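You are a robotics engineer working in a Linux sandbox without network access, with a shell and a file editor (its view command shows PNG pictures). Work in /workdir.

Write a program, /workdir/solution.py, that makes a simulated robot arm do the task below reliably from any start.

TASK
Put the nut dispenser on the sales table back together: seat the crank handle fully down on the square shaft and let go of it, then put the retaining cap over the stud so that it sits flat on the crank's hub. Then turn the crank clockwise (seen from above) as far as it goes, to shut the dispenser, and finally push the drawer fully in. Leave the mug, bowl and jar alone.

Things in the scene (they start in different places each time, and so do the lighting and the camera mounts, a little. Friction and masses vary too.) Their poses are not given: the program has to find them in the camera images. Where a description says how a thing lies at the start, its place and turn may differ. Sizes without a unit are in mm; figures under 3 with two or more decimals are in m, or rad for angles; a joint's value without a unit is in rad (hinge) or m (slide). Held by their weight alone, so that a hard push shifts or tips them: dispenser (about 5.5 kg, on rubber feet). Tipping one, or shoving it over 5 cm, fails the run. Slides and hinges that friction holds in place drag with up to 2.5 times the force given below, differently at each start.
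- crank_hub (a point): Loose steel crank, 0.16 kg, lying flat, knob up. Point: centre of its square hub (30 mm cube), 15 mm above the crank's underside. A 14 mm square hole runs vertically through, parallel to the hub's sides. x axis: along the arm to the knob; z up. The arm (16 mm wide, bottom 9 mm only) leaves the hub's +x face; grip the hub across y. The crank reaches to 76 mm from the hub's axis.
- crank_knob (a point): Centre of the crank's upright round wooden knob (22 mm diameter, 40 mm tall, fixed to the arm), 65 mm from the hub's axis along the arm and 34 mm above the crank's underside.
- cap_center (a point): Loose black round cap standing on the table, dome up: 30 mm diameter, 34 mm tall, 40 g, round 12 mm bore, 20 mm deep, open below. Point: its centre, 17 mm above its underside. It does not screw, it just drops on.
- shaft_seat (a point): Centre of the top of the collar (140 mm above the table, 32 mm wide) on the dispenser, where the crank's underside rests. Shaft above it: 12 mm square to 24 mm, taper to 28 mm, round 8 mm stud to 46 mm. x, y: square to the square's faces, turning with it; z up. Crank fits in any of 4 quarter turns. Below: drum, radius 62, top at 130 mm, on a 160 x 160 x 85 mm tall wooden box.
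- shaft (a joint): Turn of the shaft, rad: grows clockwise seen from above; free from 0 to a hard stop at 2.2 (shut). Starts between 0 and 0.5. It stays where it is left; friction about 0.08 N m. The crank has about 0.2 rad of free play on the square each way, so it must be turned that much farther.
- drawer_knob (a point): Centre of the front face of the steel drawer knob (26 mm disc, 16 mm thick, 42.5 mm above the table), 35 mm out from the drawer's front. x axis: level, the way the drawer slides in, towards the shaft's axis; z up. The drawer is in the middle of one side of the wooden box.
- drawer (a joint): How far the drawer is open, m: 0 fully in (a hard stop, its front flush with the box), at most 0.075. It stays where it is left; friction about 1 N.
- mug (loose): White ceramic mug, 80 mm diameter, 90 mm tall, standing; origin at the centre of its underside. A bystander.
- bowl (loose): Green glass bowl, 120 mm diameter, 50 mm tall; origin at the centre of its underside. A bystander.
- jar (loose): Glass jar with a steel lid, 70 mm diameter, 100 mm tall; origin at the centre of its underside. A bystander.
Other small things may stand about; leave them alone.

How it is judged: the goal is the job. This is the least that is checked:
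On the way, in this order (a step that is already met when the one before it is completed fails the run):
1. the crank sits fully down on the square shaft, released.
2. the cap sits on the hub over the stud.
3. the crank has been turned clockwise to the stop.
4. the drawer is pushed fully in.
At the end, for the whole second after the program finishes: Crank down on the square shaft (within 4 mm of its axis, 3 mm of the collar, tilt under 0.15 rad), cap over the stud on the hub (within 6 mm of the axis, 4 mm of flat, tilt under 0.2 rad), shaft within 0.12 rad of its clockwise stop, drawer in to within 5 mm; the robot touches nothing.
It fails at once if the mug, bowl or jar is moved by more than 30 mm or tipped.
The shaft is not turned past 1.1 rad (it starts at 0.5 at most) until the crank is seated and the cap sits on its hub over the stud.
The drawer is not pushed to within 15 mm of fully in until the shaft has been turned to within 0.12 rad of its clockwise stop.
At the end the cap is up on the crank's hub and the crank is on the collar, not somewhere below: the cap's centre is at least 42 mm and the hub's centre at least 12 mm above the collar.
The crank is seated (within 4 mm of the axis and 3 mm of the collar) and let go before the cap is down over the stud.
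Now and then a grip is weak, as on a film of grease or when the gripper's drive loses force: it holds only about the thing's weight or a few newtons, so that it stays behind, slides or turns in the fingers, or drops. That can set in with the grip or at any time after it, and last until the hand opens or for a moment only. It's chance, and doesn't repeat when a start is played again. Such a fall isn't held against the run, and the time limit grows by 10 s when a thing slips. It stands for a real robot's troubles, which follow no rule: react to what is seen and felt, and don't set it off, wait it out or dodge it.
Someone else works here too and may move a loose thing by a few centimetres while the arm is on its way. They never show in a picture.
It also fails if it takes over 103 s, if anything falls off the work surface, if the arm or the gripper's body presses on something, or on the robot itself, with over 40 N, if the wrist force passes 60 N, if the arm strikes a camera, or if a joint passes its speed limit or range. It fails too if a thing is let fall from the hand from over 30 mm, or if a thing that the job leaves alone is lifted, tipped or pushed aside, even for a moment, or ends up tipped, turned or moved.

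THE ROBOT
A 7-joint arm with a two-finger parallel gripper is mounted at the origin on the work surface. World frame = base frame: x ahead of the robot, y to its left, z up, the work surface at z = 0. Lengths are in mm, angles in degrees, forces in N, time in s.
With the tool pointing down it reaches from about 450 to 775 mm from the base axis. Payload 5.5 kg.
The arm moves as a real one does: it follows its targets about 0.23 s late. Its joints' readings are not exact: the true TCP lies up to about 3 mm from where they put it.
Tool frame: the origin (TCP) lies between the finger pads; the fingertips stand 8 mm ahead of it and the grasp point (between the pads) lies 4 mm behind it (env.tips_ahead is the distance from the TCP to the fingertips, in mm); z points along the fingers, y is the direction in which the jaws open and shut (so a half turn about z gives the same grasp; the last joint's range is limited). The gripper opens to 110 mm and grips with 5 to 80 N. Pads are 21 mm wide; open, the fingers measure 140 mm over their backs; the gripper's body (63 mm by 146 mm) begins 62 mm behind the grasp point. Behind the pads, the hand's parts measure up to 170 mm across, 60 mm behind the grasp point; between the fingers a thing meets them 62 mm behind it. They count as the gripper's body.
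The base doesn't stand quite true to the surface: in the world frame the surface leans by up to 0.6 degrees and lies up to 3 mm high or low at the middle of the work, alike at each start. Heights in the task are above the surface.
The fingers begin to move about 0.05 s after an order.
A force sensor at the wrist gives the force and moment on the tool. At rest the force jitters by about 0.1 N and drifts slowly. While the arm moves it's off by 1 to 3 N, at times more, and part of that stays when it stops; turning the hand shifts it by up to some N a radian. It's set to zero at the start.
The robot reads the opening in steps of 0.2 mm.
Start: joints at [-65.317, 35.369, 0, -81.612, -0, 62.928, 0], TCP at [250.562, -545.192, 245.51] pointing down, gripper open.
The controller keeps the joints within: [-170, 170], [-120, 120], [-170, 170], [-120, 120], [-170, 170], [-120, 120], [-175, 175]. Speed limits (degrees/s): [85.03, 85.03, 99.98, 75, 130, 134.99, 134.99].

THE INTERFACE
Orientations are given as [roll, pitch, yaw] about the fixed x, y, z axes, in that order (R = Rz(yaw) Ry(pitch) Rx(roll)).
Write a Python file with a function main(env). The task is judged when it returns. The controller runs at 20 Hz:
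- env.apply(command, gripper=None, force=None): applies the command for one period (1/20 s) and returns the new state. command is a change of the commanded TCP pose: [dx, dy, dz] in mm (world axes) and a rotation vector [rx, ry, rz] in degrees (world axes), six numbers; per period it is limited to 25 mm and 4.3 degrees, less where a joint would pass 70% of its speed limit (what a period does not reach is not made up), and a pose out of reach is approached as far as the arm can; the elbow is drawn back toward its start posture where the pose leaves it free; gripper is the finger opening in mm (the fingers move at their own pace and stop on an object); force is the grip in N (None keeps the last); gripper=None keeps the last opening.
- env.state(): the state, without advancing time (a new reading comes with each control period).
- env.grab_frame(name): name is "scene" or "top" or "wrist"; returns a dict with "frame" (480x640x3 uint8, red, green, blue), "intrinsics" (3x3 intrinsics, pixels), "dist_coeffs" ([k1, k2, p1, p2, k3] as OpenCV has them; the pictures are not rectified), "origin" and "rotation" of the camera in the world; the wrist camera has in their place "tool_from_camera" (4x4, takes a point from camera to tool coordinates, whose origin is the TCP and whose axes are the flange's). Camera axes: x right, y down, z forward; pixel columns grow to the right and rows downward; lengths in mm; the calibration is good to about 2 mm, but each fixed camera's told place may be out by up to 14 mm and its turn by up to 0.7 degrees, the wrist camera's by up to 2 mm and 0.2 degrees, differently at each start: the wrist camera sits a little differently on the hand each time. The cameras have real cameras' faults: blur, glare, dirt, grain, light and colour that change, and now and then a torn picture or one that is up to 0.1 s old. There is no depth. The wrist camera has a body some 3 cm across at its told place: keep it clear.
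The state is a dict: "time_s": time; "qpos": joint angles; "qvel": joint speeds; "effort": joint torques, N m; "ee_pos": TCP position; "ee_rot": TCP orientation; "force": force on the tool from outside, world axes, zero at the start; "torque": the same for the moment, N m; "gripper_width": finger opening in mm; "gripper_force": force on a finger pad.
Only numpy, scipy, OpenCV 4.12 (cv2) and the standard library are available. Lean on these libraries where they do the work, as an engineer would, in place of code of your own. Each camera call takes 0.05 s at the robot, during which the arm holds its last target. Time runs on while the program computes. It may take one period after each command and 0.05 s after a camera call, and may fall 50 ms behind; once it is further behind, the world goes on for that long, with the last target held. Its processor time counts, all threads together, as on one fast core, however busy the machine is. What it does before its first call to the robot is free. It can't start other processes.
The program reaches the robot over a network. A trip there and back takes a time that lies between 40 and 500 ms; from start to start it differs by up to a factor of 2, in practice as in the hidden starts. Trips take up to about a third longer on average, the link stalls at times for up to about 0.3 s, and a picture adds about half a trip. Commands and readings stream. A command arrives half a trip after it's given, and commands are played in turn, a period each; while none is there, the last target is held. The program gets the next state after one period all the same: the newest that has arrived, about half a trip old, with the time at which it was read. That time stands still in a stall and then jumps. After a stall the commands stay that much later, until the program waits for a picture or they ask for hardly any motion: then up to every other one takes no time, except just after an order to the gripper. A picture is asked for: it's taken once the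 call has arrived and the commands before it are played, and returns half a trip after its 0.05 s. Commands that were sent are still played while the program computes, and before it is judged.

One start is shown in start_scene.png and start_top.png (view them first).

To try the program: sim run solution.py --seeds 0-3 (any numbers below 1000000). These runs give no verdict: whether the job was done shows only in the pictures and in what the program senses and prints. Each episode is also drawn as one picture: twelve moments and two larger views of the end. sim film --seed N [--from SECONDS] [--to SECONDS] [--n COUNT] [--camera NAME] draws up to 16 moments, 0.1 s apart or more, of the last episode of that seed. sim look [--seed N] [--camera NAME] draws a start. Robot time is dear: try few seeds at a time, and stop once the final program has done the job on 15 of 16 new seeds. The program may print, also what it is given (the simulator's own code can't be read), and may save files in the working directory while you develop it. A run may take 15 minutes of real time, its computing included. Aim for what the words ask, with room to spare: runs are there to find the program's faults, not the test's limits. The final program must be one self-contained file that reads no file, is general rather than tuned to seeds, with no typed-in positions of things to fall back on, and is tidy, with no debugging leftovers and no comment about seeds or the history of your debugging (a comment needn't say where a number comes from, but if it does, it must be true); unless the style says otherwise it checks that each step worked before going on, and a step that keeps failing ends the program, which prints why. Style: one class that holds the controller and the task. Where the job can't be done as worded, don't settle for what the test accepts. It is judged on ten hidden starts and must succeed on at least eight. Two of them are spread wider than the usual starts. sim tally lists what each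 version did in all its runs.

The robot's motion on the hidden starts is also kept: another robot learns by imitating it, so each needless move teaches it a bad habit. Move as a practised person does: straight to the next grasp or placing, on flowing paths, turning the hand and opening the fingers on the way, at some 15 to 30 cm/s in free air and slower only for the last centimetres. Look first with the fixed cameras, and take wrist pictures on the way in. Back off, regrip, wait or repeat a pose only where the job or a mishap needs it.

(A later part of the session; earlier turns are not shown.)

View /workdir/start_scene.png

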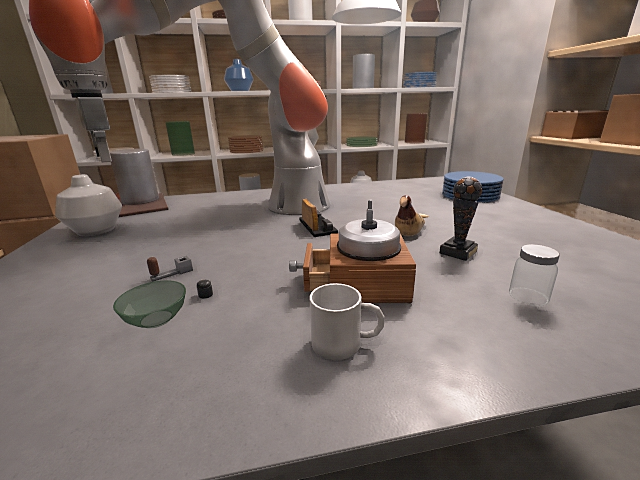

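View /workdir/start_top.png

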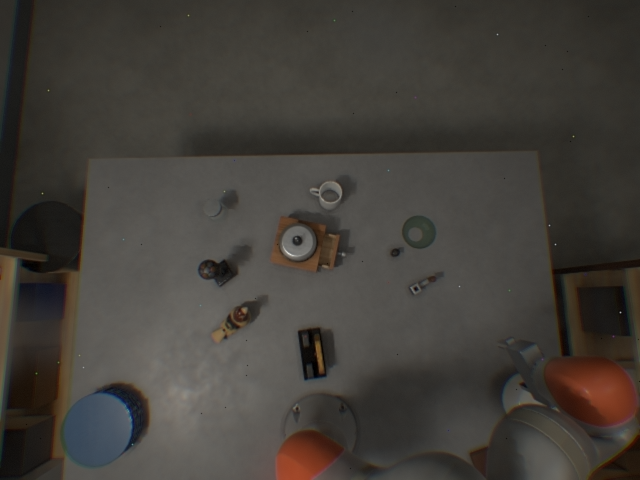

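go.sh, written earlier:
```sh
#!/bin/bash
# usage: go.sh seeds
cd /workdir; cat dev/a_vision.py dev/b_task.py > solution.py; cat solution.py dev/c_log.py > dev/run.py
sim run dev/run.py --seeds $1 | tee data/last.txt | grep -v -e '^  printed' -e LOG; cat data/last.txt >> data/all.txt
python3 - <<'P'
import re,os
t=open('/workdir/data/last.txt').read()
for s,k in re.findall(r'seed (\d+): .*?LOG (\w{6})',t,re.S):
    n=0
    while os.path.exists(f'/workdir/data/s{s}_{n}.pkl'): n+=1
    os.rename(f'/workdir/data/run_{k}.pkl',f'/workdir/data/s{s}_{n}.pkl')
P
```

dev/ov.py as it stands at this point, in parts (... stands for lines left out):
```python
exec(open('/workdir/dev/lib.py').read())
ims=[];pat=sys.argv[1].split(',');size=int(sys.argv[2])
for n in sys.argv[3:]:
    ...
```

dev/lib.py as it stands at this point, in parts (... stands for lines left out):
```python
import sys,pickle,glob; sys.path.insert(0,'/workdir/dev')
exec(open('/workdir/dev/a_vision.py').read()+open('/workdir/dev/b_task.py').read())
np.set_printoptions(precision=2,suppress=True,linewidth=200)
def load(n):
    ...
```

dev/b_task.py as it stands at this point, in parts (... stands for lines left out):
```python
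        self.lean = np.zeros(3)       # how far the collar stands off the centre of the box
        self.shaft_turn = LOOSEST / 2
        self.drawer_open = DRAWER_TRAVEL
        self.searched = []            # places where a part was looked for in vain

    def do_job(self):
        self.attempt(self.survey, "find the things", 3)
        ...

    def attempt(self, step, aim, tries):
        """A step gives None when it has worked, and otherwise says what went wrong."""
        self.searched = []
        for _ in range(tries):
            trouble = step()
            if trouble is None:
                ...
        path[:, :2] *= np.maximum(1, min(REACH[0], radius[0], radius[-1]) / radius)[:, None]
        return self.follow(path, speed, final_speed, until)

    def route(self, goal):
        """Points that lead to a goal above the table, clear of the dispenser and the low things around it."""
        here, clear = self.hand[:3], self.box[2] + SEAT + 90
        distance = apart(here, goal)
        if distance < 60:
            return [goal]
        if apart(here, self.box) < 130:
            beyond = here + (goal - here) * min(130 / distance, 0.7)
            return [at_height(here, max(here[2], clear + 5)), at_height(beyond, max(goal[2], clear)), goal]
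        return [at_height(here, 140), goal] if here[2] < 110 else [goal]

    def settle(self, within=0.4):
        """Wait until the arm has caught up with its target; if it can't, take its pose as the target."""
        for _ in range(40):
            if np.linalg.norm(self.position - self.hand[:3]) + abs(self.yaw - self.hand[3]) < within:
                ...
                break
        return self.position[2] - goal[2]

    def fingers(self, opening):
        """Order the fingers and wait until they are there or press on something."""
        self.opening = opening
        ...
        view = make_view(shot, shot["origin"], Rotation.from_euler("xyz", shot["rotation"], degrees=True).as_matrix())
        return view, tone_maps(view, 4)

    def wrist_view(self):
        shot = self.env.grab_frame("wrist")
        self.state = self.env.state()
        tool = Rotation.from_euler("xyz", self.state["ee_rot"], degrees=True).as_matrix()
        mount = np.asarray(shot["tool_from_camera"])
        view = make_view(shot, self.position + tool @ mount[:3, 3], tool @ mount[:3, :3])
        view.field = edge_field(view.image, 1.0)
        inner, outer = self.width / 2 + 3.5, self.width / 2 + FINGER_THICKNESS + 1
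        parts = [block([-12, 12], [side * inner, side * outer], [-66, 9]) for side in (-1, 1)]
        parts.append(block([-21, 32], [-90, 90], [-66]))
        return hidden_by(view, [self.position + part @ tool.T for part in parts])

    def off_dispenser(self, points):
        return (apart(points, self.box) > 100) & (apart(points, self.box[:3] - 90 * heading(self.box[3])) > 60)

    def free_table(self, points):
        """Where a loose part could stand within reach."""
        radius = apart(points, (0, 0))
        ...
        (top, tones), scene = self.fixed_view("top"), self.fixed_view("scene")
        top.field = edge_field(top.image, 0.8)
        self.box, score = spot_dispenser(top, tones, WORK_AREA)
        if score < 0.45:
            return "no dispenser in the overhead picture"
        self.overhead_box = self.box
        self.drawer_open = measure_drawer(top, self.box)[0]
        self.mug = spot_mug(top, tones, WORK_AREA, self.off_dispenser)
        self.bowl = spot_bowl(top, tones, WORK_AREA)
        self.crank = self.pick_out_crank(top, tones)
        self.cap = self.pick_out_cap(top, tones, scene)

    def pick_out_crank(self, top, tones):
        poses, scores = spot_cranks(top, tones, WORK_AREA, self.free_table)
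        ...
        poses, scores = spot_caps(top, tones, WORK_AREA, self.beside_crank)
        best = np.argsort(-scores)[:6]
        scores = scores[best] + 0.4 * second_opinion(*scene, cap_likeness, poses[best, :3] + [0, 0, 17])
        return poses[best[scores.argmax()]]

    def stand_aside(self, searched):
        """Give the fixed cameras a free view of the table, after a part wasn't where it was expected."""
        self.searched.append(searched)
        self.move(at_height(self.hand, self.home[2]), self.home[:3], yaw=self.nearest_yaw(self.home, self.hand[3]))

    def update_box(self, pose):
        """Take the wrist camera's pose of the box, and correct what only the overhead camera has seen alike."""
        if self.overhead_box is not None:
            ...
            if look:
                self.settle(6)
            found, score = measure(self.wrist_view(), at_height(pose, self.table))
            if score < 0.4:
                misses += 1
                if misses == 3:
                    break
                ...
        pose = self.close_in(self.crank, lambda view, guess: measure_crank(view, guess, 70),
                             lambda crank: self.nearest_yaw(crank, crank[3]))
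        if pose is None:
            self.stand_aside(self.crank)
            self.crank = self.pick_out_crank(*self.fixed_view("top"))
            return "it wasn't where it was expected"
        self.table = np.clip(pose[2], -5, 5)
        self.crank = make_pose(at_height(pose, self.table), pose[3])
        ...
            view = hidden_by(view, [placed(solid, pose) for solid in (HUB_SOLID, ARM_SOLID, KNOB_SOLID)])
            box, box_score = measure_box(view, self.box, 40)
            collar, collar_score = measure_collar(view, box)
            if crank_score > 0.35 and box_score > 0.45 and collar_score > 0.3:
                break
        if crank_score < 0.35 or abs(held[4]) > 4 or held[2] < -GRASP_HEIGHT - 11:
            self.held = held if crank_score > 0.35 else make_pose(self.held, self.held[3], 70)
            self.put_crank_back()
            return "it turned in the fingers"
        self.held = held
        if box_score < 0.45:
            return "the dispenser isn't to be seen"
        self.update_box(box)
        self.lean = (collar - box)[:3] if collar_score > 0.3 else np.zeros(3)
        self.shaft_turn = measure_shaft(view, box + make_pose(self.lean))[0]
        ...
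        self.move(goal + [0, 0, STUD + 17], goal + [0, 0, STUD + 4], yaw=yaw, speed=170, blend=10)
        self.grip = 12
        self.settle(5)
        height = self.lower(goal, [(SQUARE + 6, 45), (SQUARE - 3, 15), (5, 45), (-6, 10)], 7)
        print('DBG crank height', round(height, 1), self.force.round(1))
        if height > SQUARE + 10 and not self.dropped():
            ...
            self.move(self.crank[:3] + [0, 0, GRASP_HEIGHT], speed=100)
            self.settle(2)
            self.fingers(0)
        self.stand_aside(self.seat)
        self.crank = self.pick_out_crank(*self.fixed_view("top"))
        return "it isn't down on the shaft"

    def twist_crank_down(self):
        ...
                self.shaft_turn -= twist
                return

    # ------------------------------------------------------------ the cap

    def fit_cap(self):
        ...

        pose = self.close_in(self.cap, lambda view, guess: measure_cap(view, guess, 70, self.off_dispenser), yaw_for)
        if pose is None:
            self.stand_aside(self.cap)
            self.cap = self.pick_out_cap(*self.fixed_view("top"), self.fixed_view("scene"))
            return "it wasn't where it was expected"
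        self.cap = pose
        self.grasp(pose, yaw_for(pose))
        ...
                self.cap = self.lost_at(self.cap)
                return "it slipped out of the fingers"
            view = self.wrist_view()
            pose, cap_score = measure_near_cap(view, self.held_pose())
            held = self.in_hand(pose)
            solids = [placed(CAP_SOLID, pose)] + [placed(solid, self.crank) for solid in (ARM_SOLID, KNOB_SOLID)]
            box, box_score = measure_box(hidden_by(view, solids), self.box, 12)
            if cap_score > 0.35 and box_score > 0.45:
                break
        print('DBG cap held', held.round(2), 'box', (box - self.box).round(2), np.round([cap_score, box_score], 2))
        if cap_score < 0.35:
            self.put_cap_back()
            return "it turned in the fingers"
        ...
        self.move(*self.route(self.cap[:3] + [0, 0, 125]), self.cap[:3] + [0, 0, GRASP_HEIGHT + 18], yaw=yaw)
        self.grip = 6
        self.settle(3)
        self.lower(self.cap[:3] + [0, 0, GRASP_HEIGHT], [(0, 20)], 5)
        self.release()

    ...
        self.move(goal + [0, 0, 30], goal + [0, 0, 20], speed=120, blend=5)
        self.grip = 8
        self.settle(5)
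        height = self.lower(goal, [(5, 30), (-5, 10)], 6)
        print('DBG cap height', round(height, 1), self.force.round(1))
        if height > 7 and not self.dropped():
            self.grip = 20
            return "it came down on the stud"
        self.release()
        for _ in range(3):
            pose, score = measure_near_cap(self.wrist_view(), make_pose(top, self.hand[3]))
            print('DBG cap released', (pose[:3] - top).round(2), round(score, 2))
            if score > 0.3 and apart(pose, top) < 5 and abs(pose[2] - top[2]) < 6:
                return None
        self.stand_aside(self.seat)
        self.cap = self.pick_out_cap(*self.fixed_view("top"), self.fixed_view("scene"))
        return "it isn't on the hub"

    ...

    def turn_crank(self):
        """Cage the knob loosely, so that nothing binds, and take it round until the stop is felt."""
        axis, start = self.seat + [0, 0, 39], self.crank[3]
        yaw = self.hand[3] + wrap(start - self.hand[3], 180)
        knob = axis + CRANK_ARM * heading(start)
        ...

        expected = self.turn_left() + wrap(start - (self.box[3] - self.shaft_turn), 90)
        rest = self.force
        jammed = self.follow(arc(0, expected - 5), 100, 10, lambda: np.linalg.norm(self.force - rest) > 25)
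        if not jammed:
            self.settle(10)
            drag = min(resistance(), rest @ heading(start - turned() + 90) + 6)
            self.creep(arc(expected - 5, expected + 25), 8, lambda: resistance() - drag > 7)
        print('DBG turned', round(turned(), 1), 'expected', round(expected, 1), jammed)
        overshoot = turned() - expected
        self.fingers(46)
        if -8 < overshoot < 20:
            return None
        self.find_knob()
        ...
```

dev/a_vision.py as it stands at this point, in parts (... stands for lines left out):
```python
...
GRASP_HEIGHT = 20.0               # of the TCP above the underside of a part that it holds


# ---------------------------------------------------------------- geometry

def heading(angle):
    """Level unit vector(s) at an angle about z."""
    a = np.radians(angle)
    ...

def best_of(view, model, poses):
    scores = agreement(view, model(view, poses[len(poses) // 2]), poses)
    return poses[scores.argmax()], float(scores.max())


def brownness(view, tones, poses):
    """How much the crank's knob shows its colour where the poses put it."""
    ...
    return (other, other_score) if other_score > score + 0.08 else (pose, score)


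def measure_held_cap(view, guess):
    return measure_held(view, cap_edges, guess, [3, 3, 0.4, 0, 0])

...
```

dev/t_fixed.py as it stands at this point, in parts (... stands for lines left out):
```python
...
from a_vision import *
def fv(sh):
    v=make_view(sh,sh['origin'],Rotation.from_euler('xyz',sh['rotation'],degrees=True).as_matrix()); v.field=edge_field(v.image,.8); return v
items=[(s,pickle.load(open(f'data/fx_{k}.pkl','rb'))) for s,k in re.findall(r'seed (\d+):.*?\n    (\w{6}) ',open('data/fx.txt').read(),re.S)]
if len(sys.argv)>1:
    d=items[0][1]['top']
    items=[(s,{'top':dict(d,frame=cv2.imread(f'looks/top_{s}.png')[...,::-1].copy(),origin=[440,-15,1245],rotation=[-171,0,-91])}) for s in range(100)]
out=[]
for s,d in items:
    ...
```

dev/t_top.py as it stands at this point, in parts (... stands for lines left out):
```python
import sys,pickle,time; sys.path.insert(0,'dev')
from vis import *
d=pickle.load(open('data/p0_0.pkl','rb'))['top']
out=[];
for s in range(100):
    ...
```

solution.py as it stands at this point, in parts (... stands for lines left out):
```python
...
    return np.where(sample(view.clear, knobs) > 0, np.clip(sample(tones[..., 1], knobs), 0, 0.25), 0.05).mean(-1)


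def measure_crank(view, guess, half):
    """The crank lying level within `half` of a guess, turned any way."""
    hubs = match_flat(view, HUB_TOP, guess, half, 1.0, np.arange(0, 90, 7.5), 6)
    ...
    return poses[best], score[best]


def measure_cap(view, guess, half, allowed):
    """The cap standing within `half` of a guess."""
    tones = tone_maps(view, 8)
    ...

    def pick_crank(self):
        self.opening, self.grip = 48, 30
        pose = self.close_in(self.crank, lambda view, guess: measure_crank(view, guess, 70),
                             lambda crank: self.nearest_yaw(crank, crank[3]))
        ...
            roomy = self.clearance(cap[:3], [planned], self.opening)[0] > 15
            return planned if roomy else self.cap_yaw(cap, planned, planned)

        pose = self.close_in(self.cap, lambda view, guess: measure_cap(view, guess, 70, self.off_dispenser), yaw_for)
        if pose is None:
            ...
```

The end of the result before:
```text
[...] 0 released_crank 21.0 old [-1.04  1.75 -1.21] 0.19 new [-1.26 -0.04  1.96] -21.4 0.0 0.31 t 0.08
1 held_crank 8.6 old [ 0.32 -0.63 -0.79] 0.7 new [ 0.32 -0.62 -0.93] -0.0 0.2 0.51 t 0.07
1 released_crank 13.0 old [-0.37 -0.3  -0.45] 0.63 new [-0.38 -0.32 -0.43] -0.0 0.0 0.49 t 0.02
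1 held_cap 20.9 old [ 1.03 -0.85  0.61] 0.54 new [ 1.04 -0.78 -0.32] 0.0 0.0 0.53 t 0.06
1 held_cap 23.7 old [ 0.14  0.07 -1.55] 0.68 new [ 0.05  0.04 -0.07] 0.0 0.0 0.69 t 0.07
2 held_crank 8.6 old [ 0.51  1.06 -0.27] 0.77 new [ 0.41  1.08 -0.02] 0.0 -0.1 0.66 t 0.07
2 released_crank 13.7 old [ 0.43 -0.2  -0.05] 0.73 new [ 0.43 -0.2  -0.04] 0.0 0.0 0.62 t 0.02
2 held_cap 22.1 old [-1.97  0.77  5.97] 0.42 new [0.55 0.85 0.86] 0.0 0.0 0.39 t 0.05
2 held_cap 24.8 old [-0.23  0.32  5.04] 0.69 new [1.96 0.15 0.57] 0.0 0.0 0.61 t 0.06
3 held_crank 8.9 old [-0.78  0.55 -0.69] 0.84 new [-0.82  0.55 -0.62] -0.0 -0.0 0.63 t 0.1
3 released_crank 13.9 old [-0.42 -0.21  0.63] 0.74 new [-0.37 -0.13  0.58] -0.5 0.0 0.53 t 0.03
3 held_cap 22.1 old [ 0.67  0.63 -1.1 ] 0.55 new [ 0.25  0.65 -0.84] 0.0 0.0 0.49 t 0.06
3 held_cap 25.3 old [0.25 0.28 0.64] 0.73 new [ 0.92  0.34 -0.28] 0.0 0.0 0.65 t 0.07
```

```bash
cd /workdir; cat > dev/t5.py <<'E'
exec(open('/workdir/dev/lib.py').read())
for n in sys.argv[1:]:
    L=load(n);M=[]
    for i,r in enumerate(L):
        if r[0]=='shot': sh=r;si=i
        if r[0]=='meas' and r[1] in('measure_crank','measure_cap') and r[6][1]>.3: M.append((r[1],sh,r[6][0],L[si-1]))
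    for (n1,s1,p1,pre),(n2,s2,p2,_) in zip(M,M[1:]):
        if n1!=n2: continue
        d=(s1[4]['ee_pos']-s1[3]['ee_pos']);e=(p1-p2)
        # depth error shows up along the ray
        print(n,n1[8:],'dt',round(s1[4]['time_s']-s1[3]['time_s'],2),'moved',d,'dyaw',wrap(s1[4]['ee_rot'][2]-s1[3]['ee_rot'][2]).round(1),'err',e[:2],wrap(e[3]).round(1),'alpha',(e[:2]@d[:2]/(d[:2]@d[:2])).round(2),'| second moved',s2[4]['ee_pos']-s2[3]['ee_pos'])
E
python3 dev/t5.py 0 1 2 3
```

```text
0 crank dt 0.22 moved [ 39.75  27.51 -22.02] dyaw 15.2 err [13.23 13.85] 5.5 alpha 0.39 | second moved [ 0.94  0.88 -4.42]
1 crank dt 0.23 moved [ 41.97  30.7  -19.73] dyaw -9.9 err [14.97  7.32] -3.9 alpha 0.32 | second moved [ 1.63 -0.86 -2.84]
1 cap dt 0.24 moved [-12.09 -53.18 -18.75] dyaw 11.1 err [  0.26 -22.79] 0.0 alpha 0.41 | second moved [-0.11 -1.9  -3.3 ]
2 crank dt 0.27 moved [ 25.5   58.21 -24.34] dyaw 8.4 err [ 9.73 20.45] 3.6 alpha 0.36 | second moved [ 1.35  0.92 -4.53]
2 cap dt 0.28 moved [ 15.58 -65.37 -21.72] dyaw 13.0 err [  8.27 -19.94] 0.0 alpha 0.32 | second moved [ 0.61 -1.51 -3.52]
3 crank dt 0.35 moved [ 61.29  39.18 -38.02] dyaw -11.6 err [21.32  5.84] -3.8 alpha 0.29 | second moved [ 0.6   3.05 -3.66]
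3 cap dt 0.47 moved [  31.39 -102.43  -45.02] dyaw 25.6 err [ 11.76 -19.31] 0.0 alpha 0.2 | second moved [ 1.21 -1.86 -4.64]
```

```bash
cd /workdir; python3 - <<'E'
s=open('/workdir/dev/b_task.py').read()
def rep(a,b):
    global s
    assert a in s,a
    s=s.replace(a,b)
a=s.index('    def wrist_view');b=s.index('    def off_dispenser')
s=s[:a]+'''    def wrist_view(self):
        """A wrist picture. The arm coasts meanwhile, and has come about two thirds of the way when it is taken."""
        before = self.state
        shot = self.env.grab_frame("wrist")
        self.state = self.env.state()
        position = np.average([before["ee_pos"], self.position], 0, [1, 2])
        tool = Rotation.from_euler("xyz", [before["ee_rot"], self.state["ee_rot"]], degrees=True).mean([1, 2]).as_matrix()
        mount = np.asarray(shot["tool_from_camera"])
        view = make_view(shot, position + tool @ mount[:3, 3], tool @ mount[:3, :3])
        view.field = edge_field(view.image, 1.0)
        inner, outer = self.width / 2 + 3.5, self.width / 2 + FINGER_THICKNESS + 1
        parts = [block([-12, 12], [side * inner, side * outer], [-66, 9]) for side in (-1, 1)]
        parts.append(block([-21, 32], [-90, 90], [-66]))
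        return hidden_by(view, [position + part @ tool.T for part in parts])

'''+s[b:]
a=s.index('    def creep');b=s.index('    def fingers')
s=s[:a]+'''    def creep(self, path, speed, felt, give=None):
        """Go slowly along a path until something is felt, and then stop pressing. Gives True on contact.

        The target never runs far ahead of the last reading, which bounds the force when the link stalls.
        `give` says by how much to shift the path in each period.
        """
        shift = np.zeros(4)
        for hand in timed(path, speed, speed):
            for _ in range(15):
                in_step = self.stale < 2 and np.linalg.norm(self.hand[:3] - self.position) < 0.45 * speed + 0.8
                if give and in_step:
                    shift[:2] += give()
                self.command(hand + shift if in_step else self.hand)
                if felt():
                    self.command(np.r_[self.position, self.yaw])
                    return True
                if in_step:
                    break
        return False

    def line_to(self, point):
        return np.array([self.hand, np.r_[point, self.hand[3]]])

    def lower(self, floor, stages, limit):
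        """Lower the hand through stages of (height above the floor, speed), yielding to sideways forces.

        Gives the height at which it meets something, or None.
        """
        rest = self.force

        def give():
            push = (self.force - rest)[:2]
            return 0.025 * (push - np.clip(push, -1.5, 1.5))

        for height, speed in stages:
            if self.creep(self.line_to(at_height(self.hand, floor + height)), speed, lambda: (self.force - rest)[2] > limit, give):
                return self.position[2] - floor
        return None

'''+s[b:]
a=s.index('    def route');b=s.index('    def settle')
s=s[:a]+'''    def route(self, goal):
        """Points that lead to a goal above the table, clear of the dispenser and the low things around it."""
        here, clear = self.hand[:3], self.box[2] + SEAT + 90
        distance = apart(here, goal)
        if distance < 60:
            return [goal]
        line = np.linspace(here, goal, 30)[:22]
        over = line[apart(line, self.box) < 135]
        if len(over):
            return [at_height(here, max(here[2], clear + 5)), at_height(over[-1], max(goal[2], clear)), goal]
        return [at_height(here, 140), goal] if here[2] < 110 else [goal]

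'''+s[b:]
rep("""        if score < 0.45:
            return "no dispenser""","""        if score < 0.25:
            return "no dispenser""")
rep("""        self.crank = self.pick_out_crank(top, tones)
        self.cap = self.pick_out_cap(top, tones, scene)
""","""        return self.pick_out_crank(top, tones) or self.pick_out_cap(top, tones, scene)
""")
rep("""        return poses[scores.argmax()]

    def pick_out_cap""","""        if scores.max() < 0.02:
            return "no crank in the overhead picture"
        self.crank = poses[scores.argmax()]

    def pick_out_cap""")
rep("""        return poses[best[scores.argmax()]]
""","""        if scores.max() < 0.25:
            return "no cap in the fixed cameras' pictures"
        self.cap = poses[best[scores.argmax()]]
""")
a=s.index('    def stand_aside');b=s.index('    def update_box')
s=s[:a]+'''    def look_again(self, searched, pick_out, name):
        """Stand aside and use the fixed cameras, after a part wasn't where it was expected."""
        self.searched.append(searched)
        self.move(*self.route(self.home[:3]), yaw=self.nearest_yaw(self.home, self.hand[3]))
        self.attempt(pick_out, f"find the {name} again", 3)

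    def find_crank_again(self, searched):
        self.look_again(searched, lambda: self.pick_out_crank(*self.fixed_view("top")), "crank")

    def find_cap_again(self, searched):
        self.look_again(searched, lambda: self.pick_out_cap(*self.fixed_view("top"), self.fixed_view("scene")), "cap")

'''+s[b:]
rep("        self.searched = []\n        for _ in range(tries)","        for _ in range(tries)")
rep("            if score < 0.4:\n                misses","            if score < 0.26:\n                misses")
rep("""            self.stand_aside(self.crank)
            self.crank = self.pick_out_crank(*self.fixed_view("top"))
""","            self.find_crank_again(self.crank)\n")
rep("""        self.stand_aside(self.seat)
        self.crank = self.pick_out_crank(*self.fixed_view("top"))
""","        self.find_crank_again(self.seat)\n")
rep("""            self.stand_aside(self.cap)
            self.cap = self.pick_out_cap(*self.fixed_view("top"), self.fixed_view("scene"))
""","            self.find_cap_again(self.cap)\n")
rep("""        self.stand_aside(self.seat)
        self.cap = self.pick_out_cap(*self.fixed_view("top"), self.fixed_view("scene"))
""","        self.find_cap_again(self.seat)\n")
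rep("crank_score > 0.35 and box_score > 0.45 and collar_score > 0.3","min(crank_score, box_score, collar_score) > CLEAR_FIT")
s=s.replace("crank_score < 0.35","crank_score < FAIR_FIT").replace("crank_score > 0.35","crank_score > FAIR_FIT").replace("box_score < 0.45","box_score < FAIR_FIT").replace("collar_score > 0.3","collar_score > FAIR_FIT")
rep("cap_score > 0.35 and box_score > 0.45","min(cap_score, box_score) > CLEAR_FIT")
s=s.replace("cap_score < 0.35","cap_score < FAIR_FIT").replace("box_score > 0.45","box_score > FAIR_FIT").replace("score < 0.26","score < FAIR_FIT").replace("score < 0.25:\n            return \"no disp","score < FAIR_FIT:\n            return \"no disp")
s=s.replace("measure_near_cap","measure_held_cap")
a=s.index('        height = self.lower(goal, [(SQUARE + 6');b=s.index('    # ------------------------------------------------------------ the cap')
s=s[:a]+'''        height = self.lower(goal[2], [(SQUARE + 5, 45), (SQUARE - 3, 15), (4, 45), (-6, 10)], 7)
        print('DBG crank height', height, self.force.round(1), 'gave', (self.hand[:2] - goal[:2]).round(2))
        if height is not None and height > SQUARE + 10:
            self.grip = 30
            return "it came down on the stud"
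        for _ in range(2):
            if height is not None and height > 8:
                height = self.twist_crank_down()
            self.release()
            self.crank = make_pose(self.seat, self.hand[3] + grasp_turn)
            for _ in range(3):
                pose, score = measure_released_crank(self.wrist_view(), self.crank)
                print('DBG released', (pose[:3] - self.seat).round(2), round(wrap(pose[3] - yaw, 180), 1), round(score, 2))
                if score > FAIR_FIT:
                    break
            else:
                if height is not None and height < 5:
                    return None
                break
            self.crank, height = pose, pose[2] - self.seat[2]
            if height < 8:
                return None
            self.move(pose[:3] + [0, 0, GRASP_HEIGHT], yaw=pose[3] - grasp_turn, speed=100)
            self.settle(2)
            self.fingers(0)
        self.find_crank_again(self.seat)
        return "it isn't down on the shaft"

    def twist_crank_down(self):
        """With the crank resting on the square's shoulder, try other turns. Gives the height at which it ends."""
        self.report("the crank has caught on the square, twisting it")
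        yaw = self.hand[3]
        toward_middle = 1 if self.shaft_turn > LOOSEST / 2 else -1
        for twist in toward_middle * np.array([9, -9, 19, -19, 0]):
            shoulder = self.hand[:3].copy()
            self.move(shoulder + [0, 0, 3], speed=60)
            self.move(shoulder + [0, 0, 3], yaw=yaw + twist)
            self.settle(3)
            height = self.lower(shoulder[2] - SQUARE - 2, [(SQUARE - 6, 8), (6, 30), (-5, 10)], 9)
            if height is None or height < 10:
                self.shaft_turn -= twist
                break
        return height

'''+s[b:]
rep("self.lower(self.cap[:3] + [0, 0, GRASP_HEIGHT], [(0, 20)], 5)","self.lower(self.cap[2] + GRASP_HEIGHT, [(0, 20)], 5)")
rep("""        height = self.lower(goal, [(5, 30), (-5, 10)], 6)
        print('DBG cap height', round(height, 1), self.force.round(1))
        if height > 7 and not self.dropped():""","""        height = self.lower(goal[2], [(4, 30), (-5, 10)], 6)
        print('DBG cap height', height, self.force.round(1), 'gave', (self.hand[:2] - goal[:2]).round(2))
        if height is not None and height > 8:""")
rep("""            if score > 0.3 and apart(pose, top) < 5 and abs(pose[2] - top[2]) < 6:
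                return None
""","""            if score > FAIR_FIT and apart(pose, top) < 6 and pose[2] - top[2] < 6:
                return None
""")
rep("self.seat + [0, 0, 39]","self.seat + [0, 0, 32]")
rep("""        jammed = self.follow(arc(0, expected - 5), 100, 10, lambda: np.linalg.norm(self.force - rest) > 25)
        if not jammed:
            self.settle(10)
            drag = min(resistance(), rest @ heading(start - turned() + 90) + 6)
            self.creep(arc(expected - 5, expected + 25), 8, lambda: resistance() - drag > 7)""","""        jammed = self.follow(arc(0, expected), 100, 20, lambda: np.linalg.norm(self.force - rest) > 25)
        if not jammed:
            self.settle(13)
            drag = min(resistance(), rest @ heading(start - turned() + 90) + 6)
            self.creep(arc(expected, expected + 35), 18, lambda: resistance() - drag > 6)""")
rep("if -8 < overshoot < 20:","if -3 < overshoot < 27:")
open('/workdir/dev/b_task.py','w').write(s)
s=open('/workdir/dev/a_vision.py').read()
rep("\n\n# ---------------------------------------------------------------- geometry","""
# Agreement of a fitted edge model with a picture.
FAIR_FIT = 0.24                   # below this, the thing isn't there
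CLEAR_FIT = 0.32                  # below this, another picture is worth taking


# ---------------------------------------------------------------- geometry""")
open('/workdir/dev/a_vision.py','w').write(s)
E
cat > dev/t_fixed.py <<'E'
exec(open('/workdir/dev/lib.py').read())
import re
items=[(s,pickle.load(open(f'data/fx_{k}.pkl','rb'))) for s,k in re.findall(r'seed (\d+):.*?\n    (\w{6}) ',open('data/fx.txt').read(),re.S)]
st=pickle.load(open('data/p0_0.pkl','rb'))['state']
if len(sys.argv)>1:
    d=items[0][1]
    items=[(s,{'top':dict(d['top'],frame=cv2.imread(f'looks/top_{s}.png')[...,::-1].copy(),origin=[440,-15,1245],rotation=[-171,0,-91]),'scene':d['scene']}) for s in range(100)]
    second_opinion=lambda v,t,l,c:np.full(len(c),.6)
class Env:
    def state(s): return st
    def grab_frame(s,n): return s.d[n]
_sd=spot_dispenser
def spot_dispenser(*a):
    global SC; r=_sd(*a);SC=r[1];return r
out=[]
for s,d in items:
    e=Env();e.d=d;A=Assembler(e);tr=A.survey();v=A.fixed_view('top')[0]
    p,h,c=A.box,A.crank,A.cap;k=h[:3]+65*heading(h[3]);inw=heading(p[3])
    y=A.cap_yaw(c,180,180) if setattr(A,'opening',46) is None else 0
    front=p[:3]-(125.5+A.drawer_open+11)*inw;loc=np.abs((A.mug-front)@attitude(p))[:2]-[10.5,15]
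    ch=A.clearance(h[:3],[h[3]],48)[0];lc=np.abs((c-h)[:3]@attitude(h))[:2]-[10.5,39]
    row=[A.clearance(c[:3],[y],46)[0],ch,np.linalg.norm(np.maximum(loc,0))-40,np.linalg.norm(np.maximum(lc,0))-15]
    if tr or min(row)<32 or SC<.45: print(s,tr,round(SC,2),'open',round(A.drawer_open),'room cap/crank/drawer-mug/crank-cap',np.round(row))
    im=d['top']['frame'][...,::-1].copy(); X=lambda x,z:tuple(project(v,at_height(x,z)).round().astype(int))
    cv2.line(im,X(p,85),X(p[:3]-(115+A.drawer_open)*inw,42),(0,255,0));cv2.line(im,X(h,30),X(k,45),(0,0,255));cv2.circle(im,X(c,25),8,(255,255,0));cv2.circle(im,X(A.mug,90),3,(255,0,255));cv2.circle(im,X(A.bowl,50),3,(0,255,255));cv2.putText(im,str(s),(232,172),0,.4,(255,255,255))
    out.append(im[160:335,230:470])
sheet(out[:96],8)
E
export OMP_NUM_THREADS=1; python3 dev/t_fixed.py; cp pics/z.png pics/z1.png; python3 dev/t_fixed.py all;  dev/go.sh 0,4-8
```

View /workdir/pics/z1.png

View /workdir/pics/z.png

```text
22 None 0.76 open 65 room cap/crank/drawer-mug/crank-cap [ 75. 121.  48.  22.]
66 None 0.79 open -2 room cap/crank/drawer-mug/crank-cap [ 13. 147. 110. 168.]
68 None 0.72 open 60 room cap/crank/drawer-mug/crank-cap [ 28. 163. 174. 236.]
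75 None 0.73 open 59 room cap/crank/drawer-mug/crank-cap [ 27.   1.  24. 237.]
79 None 0.77 open 45 room cap/crank/drawer-mug/crank-cap [ 27.  44. 268. 535.]
83 None 0.72 open 48 room cap/crank/drawer-mug/crank-cap [ 27.  59. 197.  49.]
8 None 0.79 open 52 room cap/crank/drawer-mug/crank-cap [ 25. 187. 218. 302.]
9 None 0.67 open 61 room cap/crank/drawer-mug/crank-cap [ 31. 114.  98.  72.]
31 None 0.57 open 41 room cap/crank/drawer-mug/crank-cap [ 26.  39. 180. 164.]
64 None 0.83 open 40 room cap/crank/drawer-mug/crank-cap [ 26.  87. 235.  19.]
0 None 0.73 open 64 room cap/crank/drawer-mug/crank-cap [ 25. 113. 231. 152.]
5 None 0.42 open 49 room cap/crank/drawer-mug/crank-cap [ 25.  51.  73. 109.]
6 None 0.74 open 56 room cap/crank/drawer-mug/crank-cap [ 25. 243. 178. 217.]
8 None 0.77 open 51 room cap/crank/drawer-mug/crank-cap [ 25. 183. 215. 297.]
9 None 0.66 open 58 room cap/crank/drawer-mug/crank-cap [ 27. 110.  96.  73.]
13 None 0.75 open 60 room cap/crank/drawer-mug/crank-cap [ 26. 150. 230.  93.]
14 None 0.72 open 54 room cap/crank/drawer-mug/crank-cap [106.  30.  98.  65.]
17 None 0.77 open 48 room cap/crank/drawer-mug/crank-cap [ 30. 103. 153.  67.]
21 None 0.79 open 10 room cap/crank/drawer-mug/crank-cap [ 26.  52. 204.  81.]
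22 None 0.74 open 67 room cap/crank/drawer-mug/crank-cap [ 74. 121.  49.  21.]
25 None 0.7 open 44 room cap/crank/drawer-mug/crank-cap [ 25.  91. 278.  29.]
26 None 0.73 open 51 room cap/crank/drawer-mug/crank-cap [ 23. 118. 119. 152.]
31 None 0.6 open 40 room cap/crank/drawer-mug/crank-cap [ 25.  33. 187. 158.]
32 None 0.72 open 64 room cap/crank/drawer-mug/crank-cap [ 25.  73. 152. 207.]
33 None 0.84 open -2 room cap/crank/drawer-mug/crank-cap [ 49.  25. 204.  36.]
37 None 0.81 open 51 room cap/crank/drawer-mug/crank-cap [ 26. 143. 198. 155.]
45 None 0.76 open 60 room cap/crank/drawer-mug/crank-cap [ 34.  23. 196. 226.]
50 None 0.58 open 61 room cap/crank/drawer-mug/crank-cap [ 85.  13.  96. 162.]
55 None 0.76 open 56 room cap/crank/drawer-mug/crank-cap [ 26. 174. 157. 249.]
57 None 0.83 open 44 room cap/crank/drawer-mug/crank-cap [ 31. 267. 136. 222.]
59 None 0.73 open 43 room cap/crank/drawer-mug/crank-cap [132.   0.  65.  78.]
62 None 0.79 open -4 room cap/crank/drawer-mug/crank-cap [ 25.  86. 165. 243.]
64 None 0.78 open 44 room cap/crank/drawer-mug/crank-cap [ 20.  88. 242.  19.]
66 None 0.79 open -1 room cap/crank/drawer-mug/crank-cap [ 15. 148. 112. 172.]
68 None 0.69 open 60 room cap/crank/drawer-mug/crank-cap [ 27. 173. 172. 215.]
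69 None 0.63 open 62 room cap/crank/drawer-mug/crank-cap [ 29. 105. 110. 188.]
75 None 0.7 open 59 room cap/crank/drawer-mug/crank-cap [ 27.   1.  22. 235.]
79 None 0.77 open 46 room cap/crank/drawer-mug/crank-cap [ 97.  47. 272. -15.]
80 None 0.76 open 45 room cap/crank/drawer-mug/crank-cap [ 25.  40. 104. 119.]
83 None 0.73 open 49 room cap/crank/drawer-mug/crank-cap [ 27.  61. 197.  49.]
87 None 0.66 open 44 room cap/crank/drawer-mug/crank-cap [ 77.  93. 139.  24.]
89 None 0.71 open 63 room cap/crank/drawer-mug/crank-cap [ 31. 186. 195. 169.]
90 None 0.82 open 42 room cap/crank/drawer-mug/crank-cap [55. 91. 79. 13.]
92 None 0.83 open 59 room cap/crank/drawer-mug/crank-cap [ 46.  32. 300. 143.]
94 None 0.79 open -3 room cap/crank/drawer-mug/crank-cap [ 25.  95. 104. 124.]
seed 0: ran (36.66 s, 0.62 s of it while the program computed)
  peaks (forces smoothed over 0.04 s; joint_speed as a share of its limit): {'wrist_N': 24.75, 'joint_speed': 0.54}
    DBG held [ 3.3000e-01  9.5000e-01 -2.1120e+01 -1.7993e+02 -6.0000e-02] box [581.2  65.7  -1.9  74.7   0. ] lean [-0.47 -1.22  0.  ] turn 28.64788975654116 [0.6  0.73 0.5 ]
    DBG crank height 23.23457079114337 [-3.  -1.2 12.9] gave [-0.12  0.08]
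     10.0 s  the crank has caught on the square, twisting it
    DBG released [-1.06  0.79 -0.49] 9.0 0.42
    DBG cap held [   1.66    1.48  -23.63 -180.      0.  ] box [-0.66  0.85 -0.79  0.08  0.  ] [0.42 0.71]
    DBG cap height None [-3.5  1.   0.6] gave [-0.29  0.  ]
    DBG cap released [-1.44  1.05 -0.49] 0.58
    DBG turned 131.3 expected 117.7 False
    DBG drawer 63.0 62.5 0.71
    DBG drawer left 1.7
     35.1 s  done
seed 4: ran (48.03 s, 0.66 s of it while the program computed)
  peaks (forces smoothed over 0.04 s; joint_speed as a share of its limit): {'wrist_N': 24.83, 'joint_speed': 0.54}
    DBG held [ -0.4    0.21 -19.89 179.92  -0.  ] box [541.2 241.4  -4.   76.4   0. ] lean [-0.27  1.86  0.  ] turn 19.5 [0.48 0.72 0.55]
    DBG crank height 21.714202055600964 [-2.8 -4.7 -0.3] gave [-0.03 -0.07]
     11.4 s  the crank has caught on the square, twisting it
    DBG released [-0.53 -1.45 -0.5 ] 0.2 0.47
    DBG cap held [   0.6     0.49  -20.05 -180.      0.  ] box [ 0.58  0.57  0.3  -0.18  0.  ] [0.54 0.8 ]
    DBG cap height -1.5023151562018313 [ 2.  -3.1  9.3] gave [ 0.25 -1.09]
    DBG cap released [ 0.21 -1.17 -0.6 ] 0.59
    DBG turned 130.5 expected 118.5 False
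    DBG drawer 48.5 51.0 0.45
    DBG drawer left 2.0
     46.6 s  done
seed 5: ran (40.73 s, 0.78 s of it while the program computed)
  peaks (forces smoothed over 0.04 s; joint_speed as a share of its limit): {'wrist_N': 24.52, 'joint_speed': 0.56}
    DBG held [ 1.3000e-01  1.1700e+00 -2.3430e+01  1.8003e+02  2.4000e-01] box [659.8 127.7  -4.7  82.7   0. ] lean [-1.41  1.45  0.  ] turn 7.5 [0.44 0.67 0.51]
    DBG crank height 24.31851172676346 [-0.1 -1.7 12.9] gave [ 0.02 -0.25]
     11.4 s  the crank has caught on the square, twisting it
    DBG released [ 0.77 -2.78  1.25] 9.0 0.49
    DBG cap held [ 1.400e-01  1.370e+00 -2.016e+01 -1.800e+02  0.000e+00] box [ 2.62 -0.07  1.04  0.05  0.  ] [0.33 0.84]
    DBG cap height 3.6452177403342034 [ 0.4 -5.4  8.4] gave [ 0.16 -0.34]
    DBG cap released [-0.31 -2.68 -0.25] 0.7
    DBG turned 152.9 expected 139.0 False
    DBG drawer 53.5 49.0 0.45
    DBG drawer left 2.6
     39.1 s  done
seed 6: ran (55.47 s, 1.42 s of it while the program computed)
  peaks (forces smoothed over 0.04 s; joint_speed as a share of its limit): {'wrist_N': 22.24, 'joint_speed': 0.55}
     12.1 s  trying to seat the crank: it turned in the fingers
     23.2 s  trying to seat the crank: it turned in the fingers
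    DBG held [ 5.1000e-01  1.1900e+00 -2.2020e+01  1.8013e+02 -6.0000e-02] box [ 5.577e+02  1.279e+02 -2.000e-01  8.560e+01  0.000e+00] lean [-1.36  1.6   0.  ] turn 27.0 [0.58 0.73 0.53]
    DBG crank height -0.8517133768698102 [-5.1 -2.4 19.5] gave [ 0.01 -0.08]
    DBG released [-0.   -0.67 -0.55] 0.3 0.45
    DBG cap held [   0.62    1.42  -23.51 -180.      0.  ] box [-0.4   1.14  0.14 -0.    0.  ] [0.57 0.72]
    DBG cap height None [-1.3 -1.9  0.1] gave [ 0.   -0.23]
    DBG cap released [ 0.55 -1.03 -0.67] 0.67
    DBG turned 122.8 expected 110.7 False
    DBG drawer 58.0 57.0 0.61
    DBG drawer left 1.5
     54.0 s  done
seed 7: ran (33.55 s, 0.62 s of it while the program computed)
  peaks (forces smoothed over 0.04 s; joint_speed as a share of its limit): {'wrist_N': 23.56, 'joint_speed': 0.55}
    DBG held [  0.67  -0.06 -23.12   0.    -0.13] box [544.7  63.3  -2.7  81.2   0. ] lean [-0.95 -0.27  0.  ] turn 9.0 [0.64 0.81 0.63]
    DBG crank height -0.11214306768619053 [-4.5 -1.  21.2] gave [-0.01 -0.04]
    DBG released [ 0.2  -0.4   0.52] -0.0 0.57
    DBG cap held [ 1.330e+00 -3.000e-02 -2.373e+01 -1.800e+02  0.000e+00] box [-0.62 -2.31  0.06 -0.09  0.  ] [0.46 0.89]
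    DBG cap height -1.4832930320408195 [-4.  -2.2 16.6] gave [ 0.1 -0.1]
    DBG cap released [ 0.09 -0.34 -0.04] 0.67
    DBG turned 143.8 expected 128.6 False
    DBG drawer 62.0 62.0 0.66
    DBG drawer left 1.4
     32.1 s  done
seed 8: ran (37.97 s, 0.53 s of it while the program computed)
  peaks (forces smoothed over 0.04 s; joint_speed as a share of its limit): {'wrist_N': 23.13, 'joint_speed': 0.56}; upsets: ['crank was moved 16 mm at 1.6 s']
    DBG held [-8.000e-01 -6.700e-01 -1.967e+01 -1.000e-02  1.800e-01] box [456.8 158.1  -2.2  98.4   0. ] lean [-0.02 -0.43  0.  ] turn 27.0 [0.53 0.7  0.54]
    DBG crank height 23.291766684277093 [-0.5  3.4 -0.1] gave [0.04 0.01]
     10.8 s  the crank has caught on the square, twisting it
    DBG released [-0.75  0.94 -0.65] 8.9 0.64
    DBG cap held [ 6.00e-01  1.00e-01 -2.02e+01 -1.80e+02  0.00e+00] box [-0.71  0.52  0.57 -0.21  0.  ] [0.54 0.76]
    DBG cap height None [ 1.  -0.3  0.4] gave [0. 0.]
    DBG cap released [ 0.25  0.24 -0.77] 0.74
    DBG turned 133.4 expected 119.6 False
    DBG drawer 24.0 52.0 0.34
    DBG drawer left 2.1
     36.5 s  done
seed 0 drawn, picture: /workdir/pics/film_42_0.png
seed 4 drawn, picture: /workdir/pics/film_42_4.png
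seed 5 drawn, picture: /workdir/pics/film_42_5.png
seed 6 drawn, picture: /workdir/pics/film_42_6.png
seed 7 drawn, picture: /workdir/pics/film_42_7.png
seed 8 drawn, picture: /workdir/pics/film_42_8.png
6 run
```

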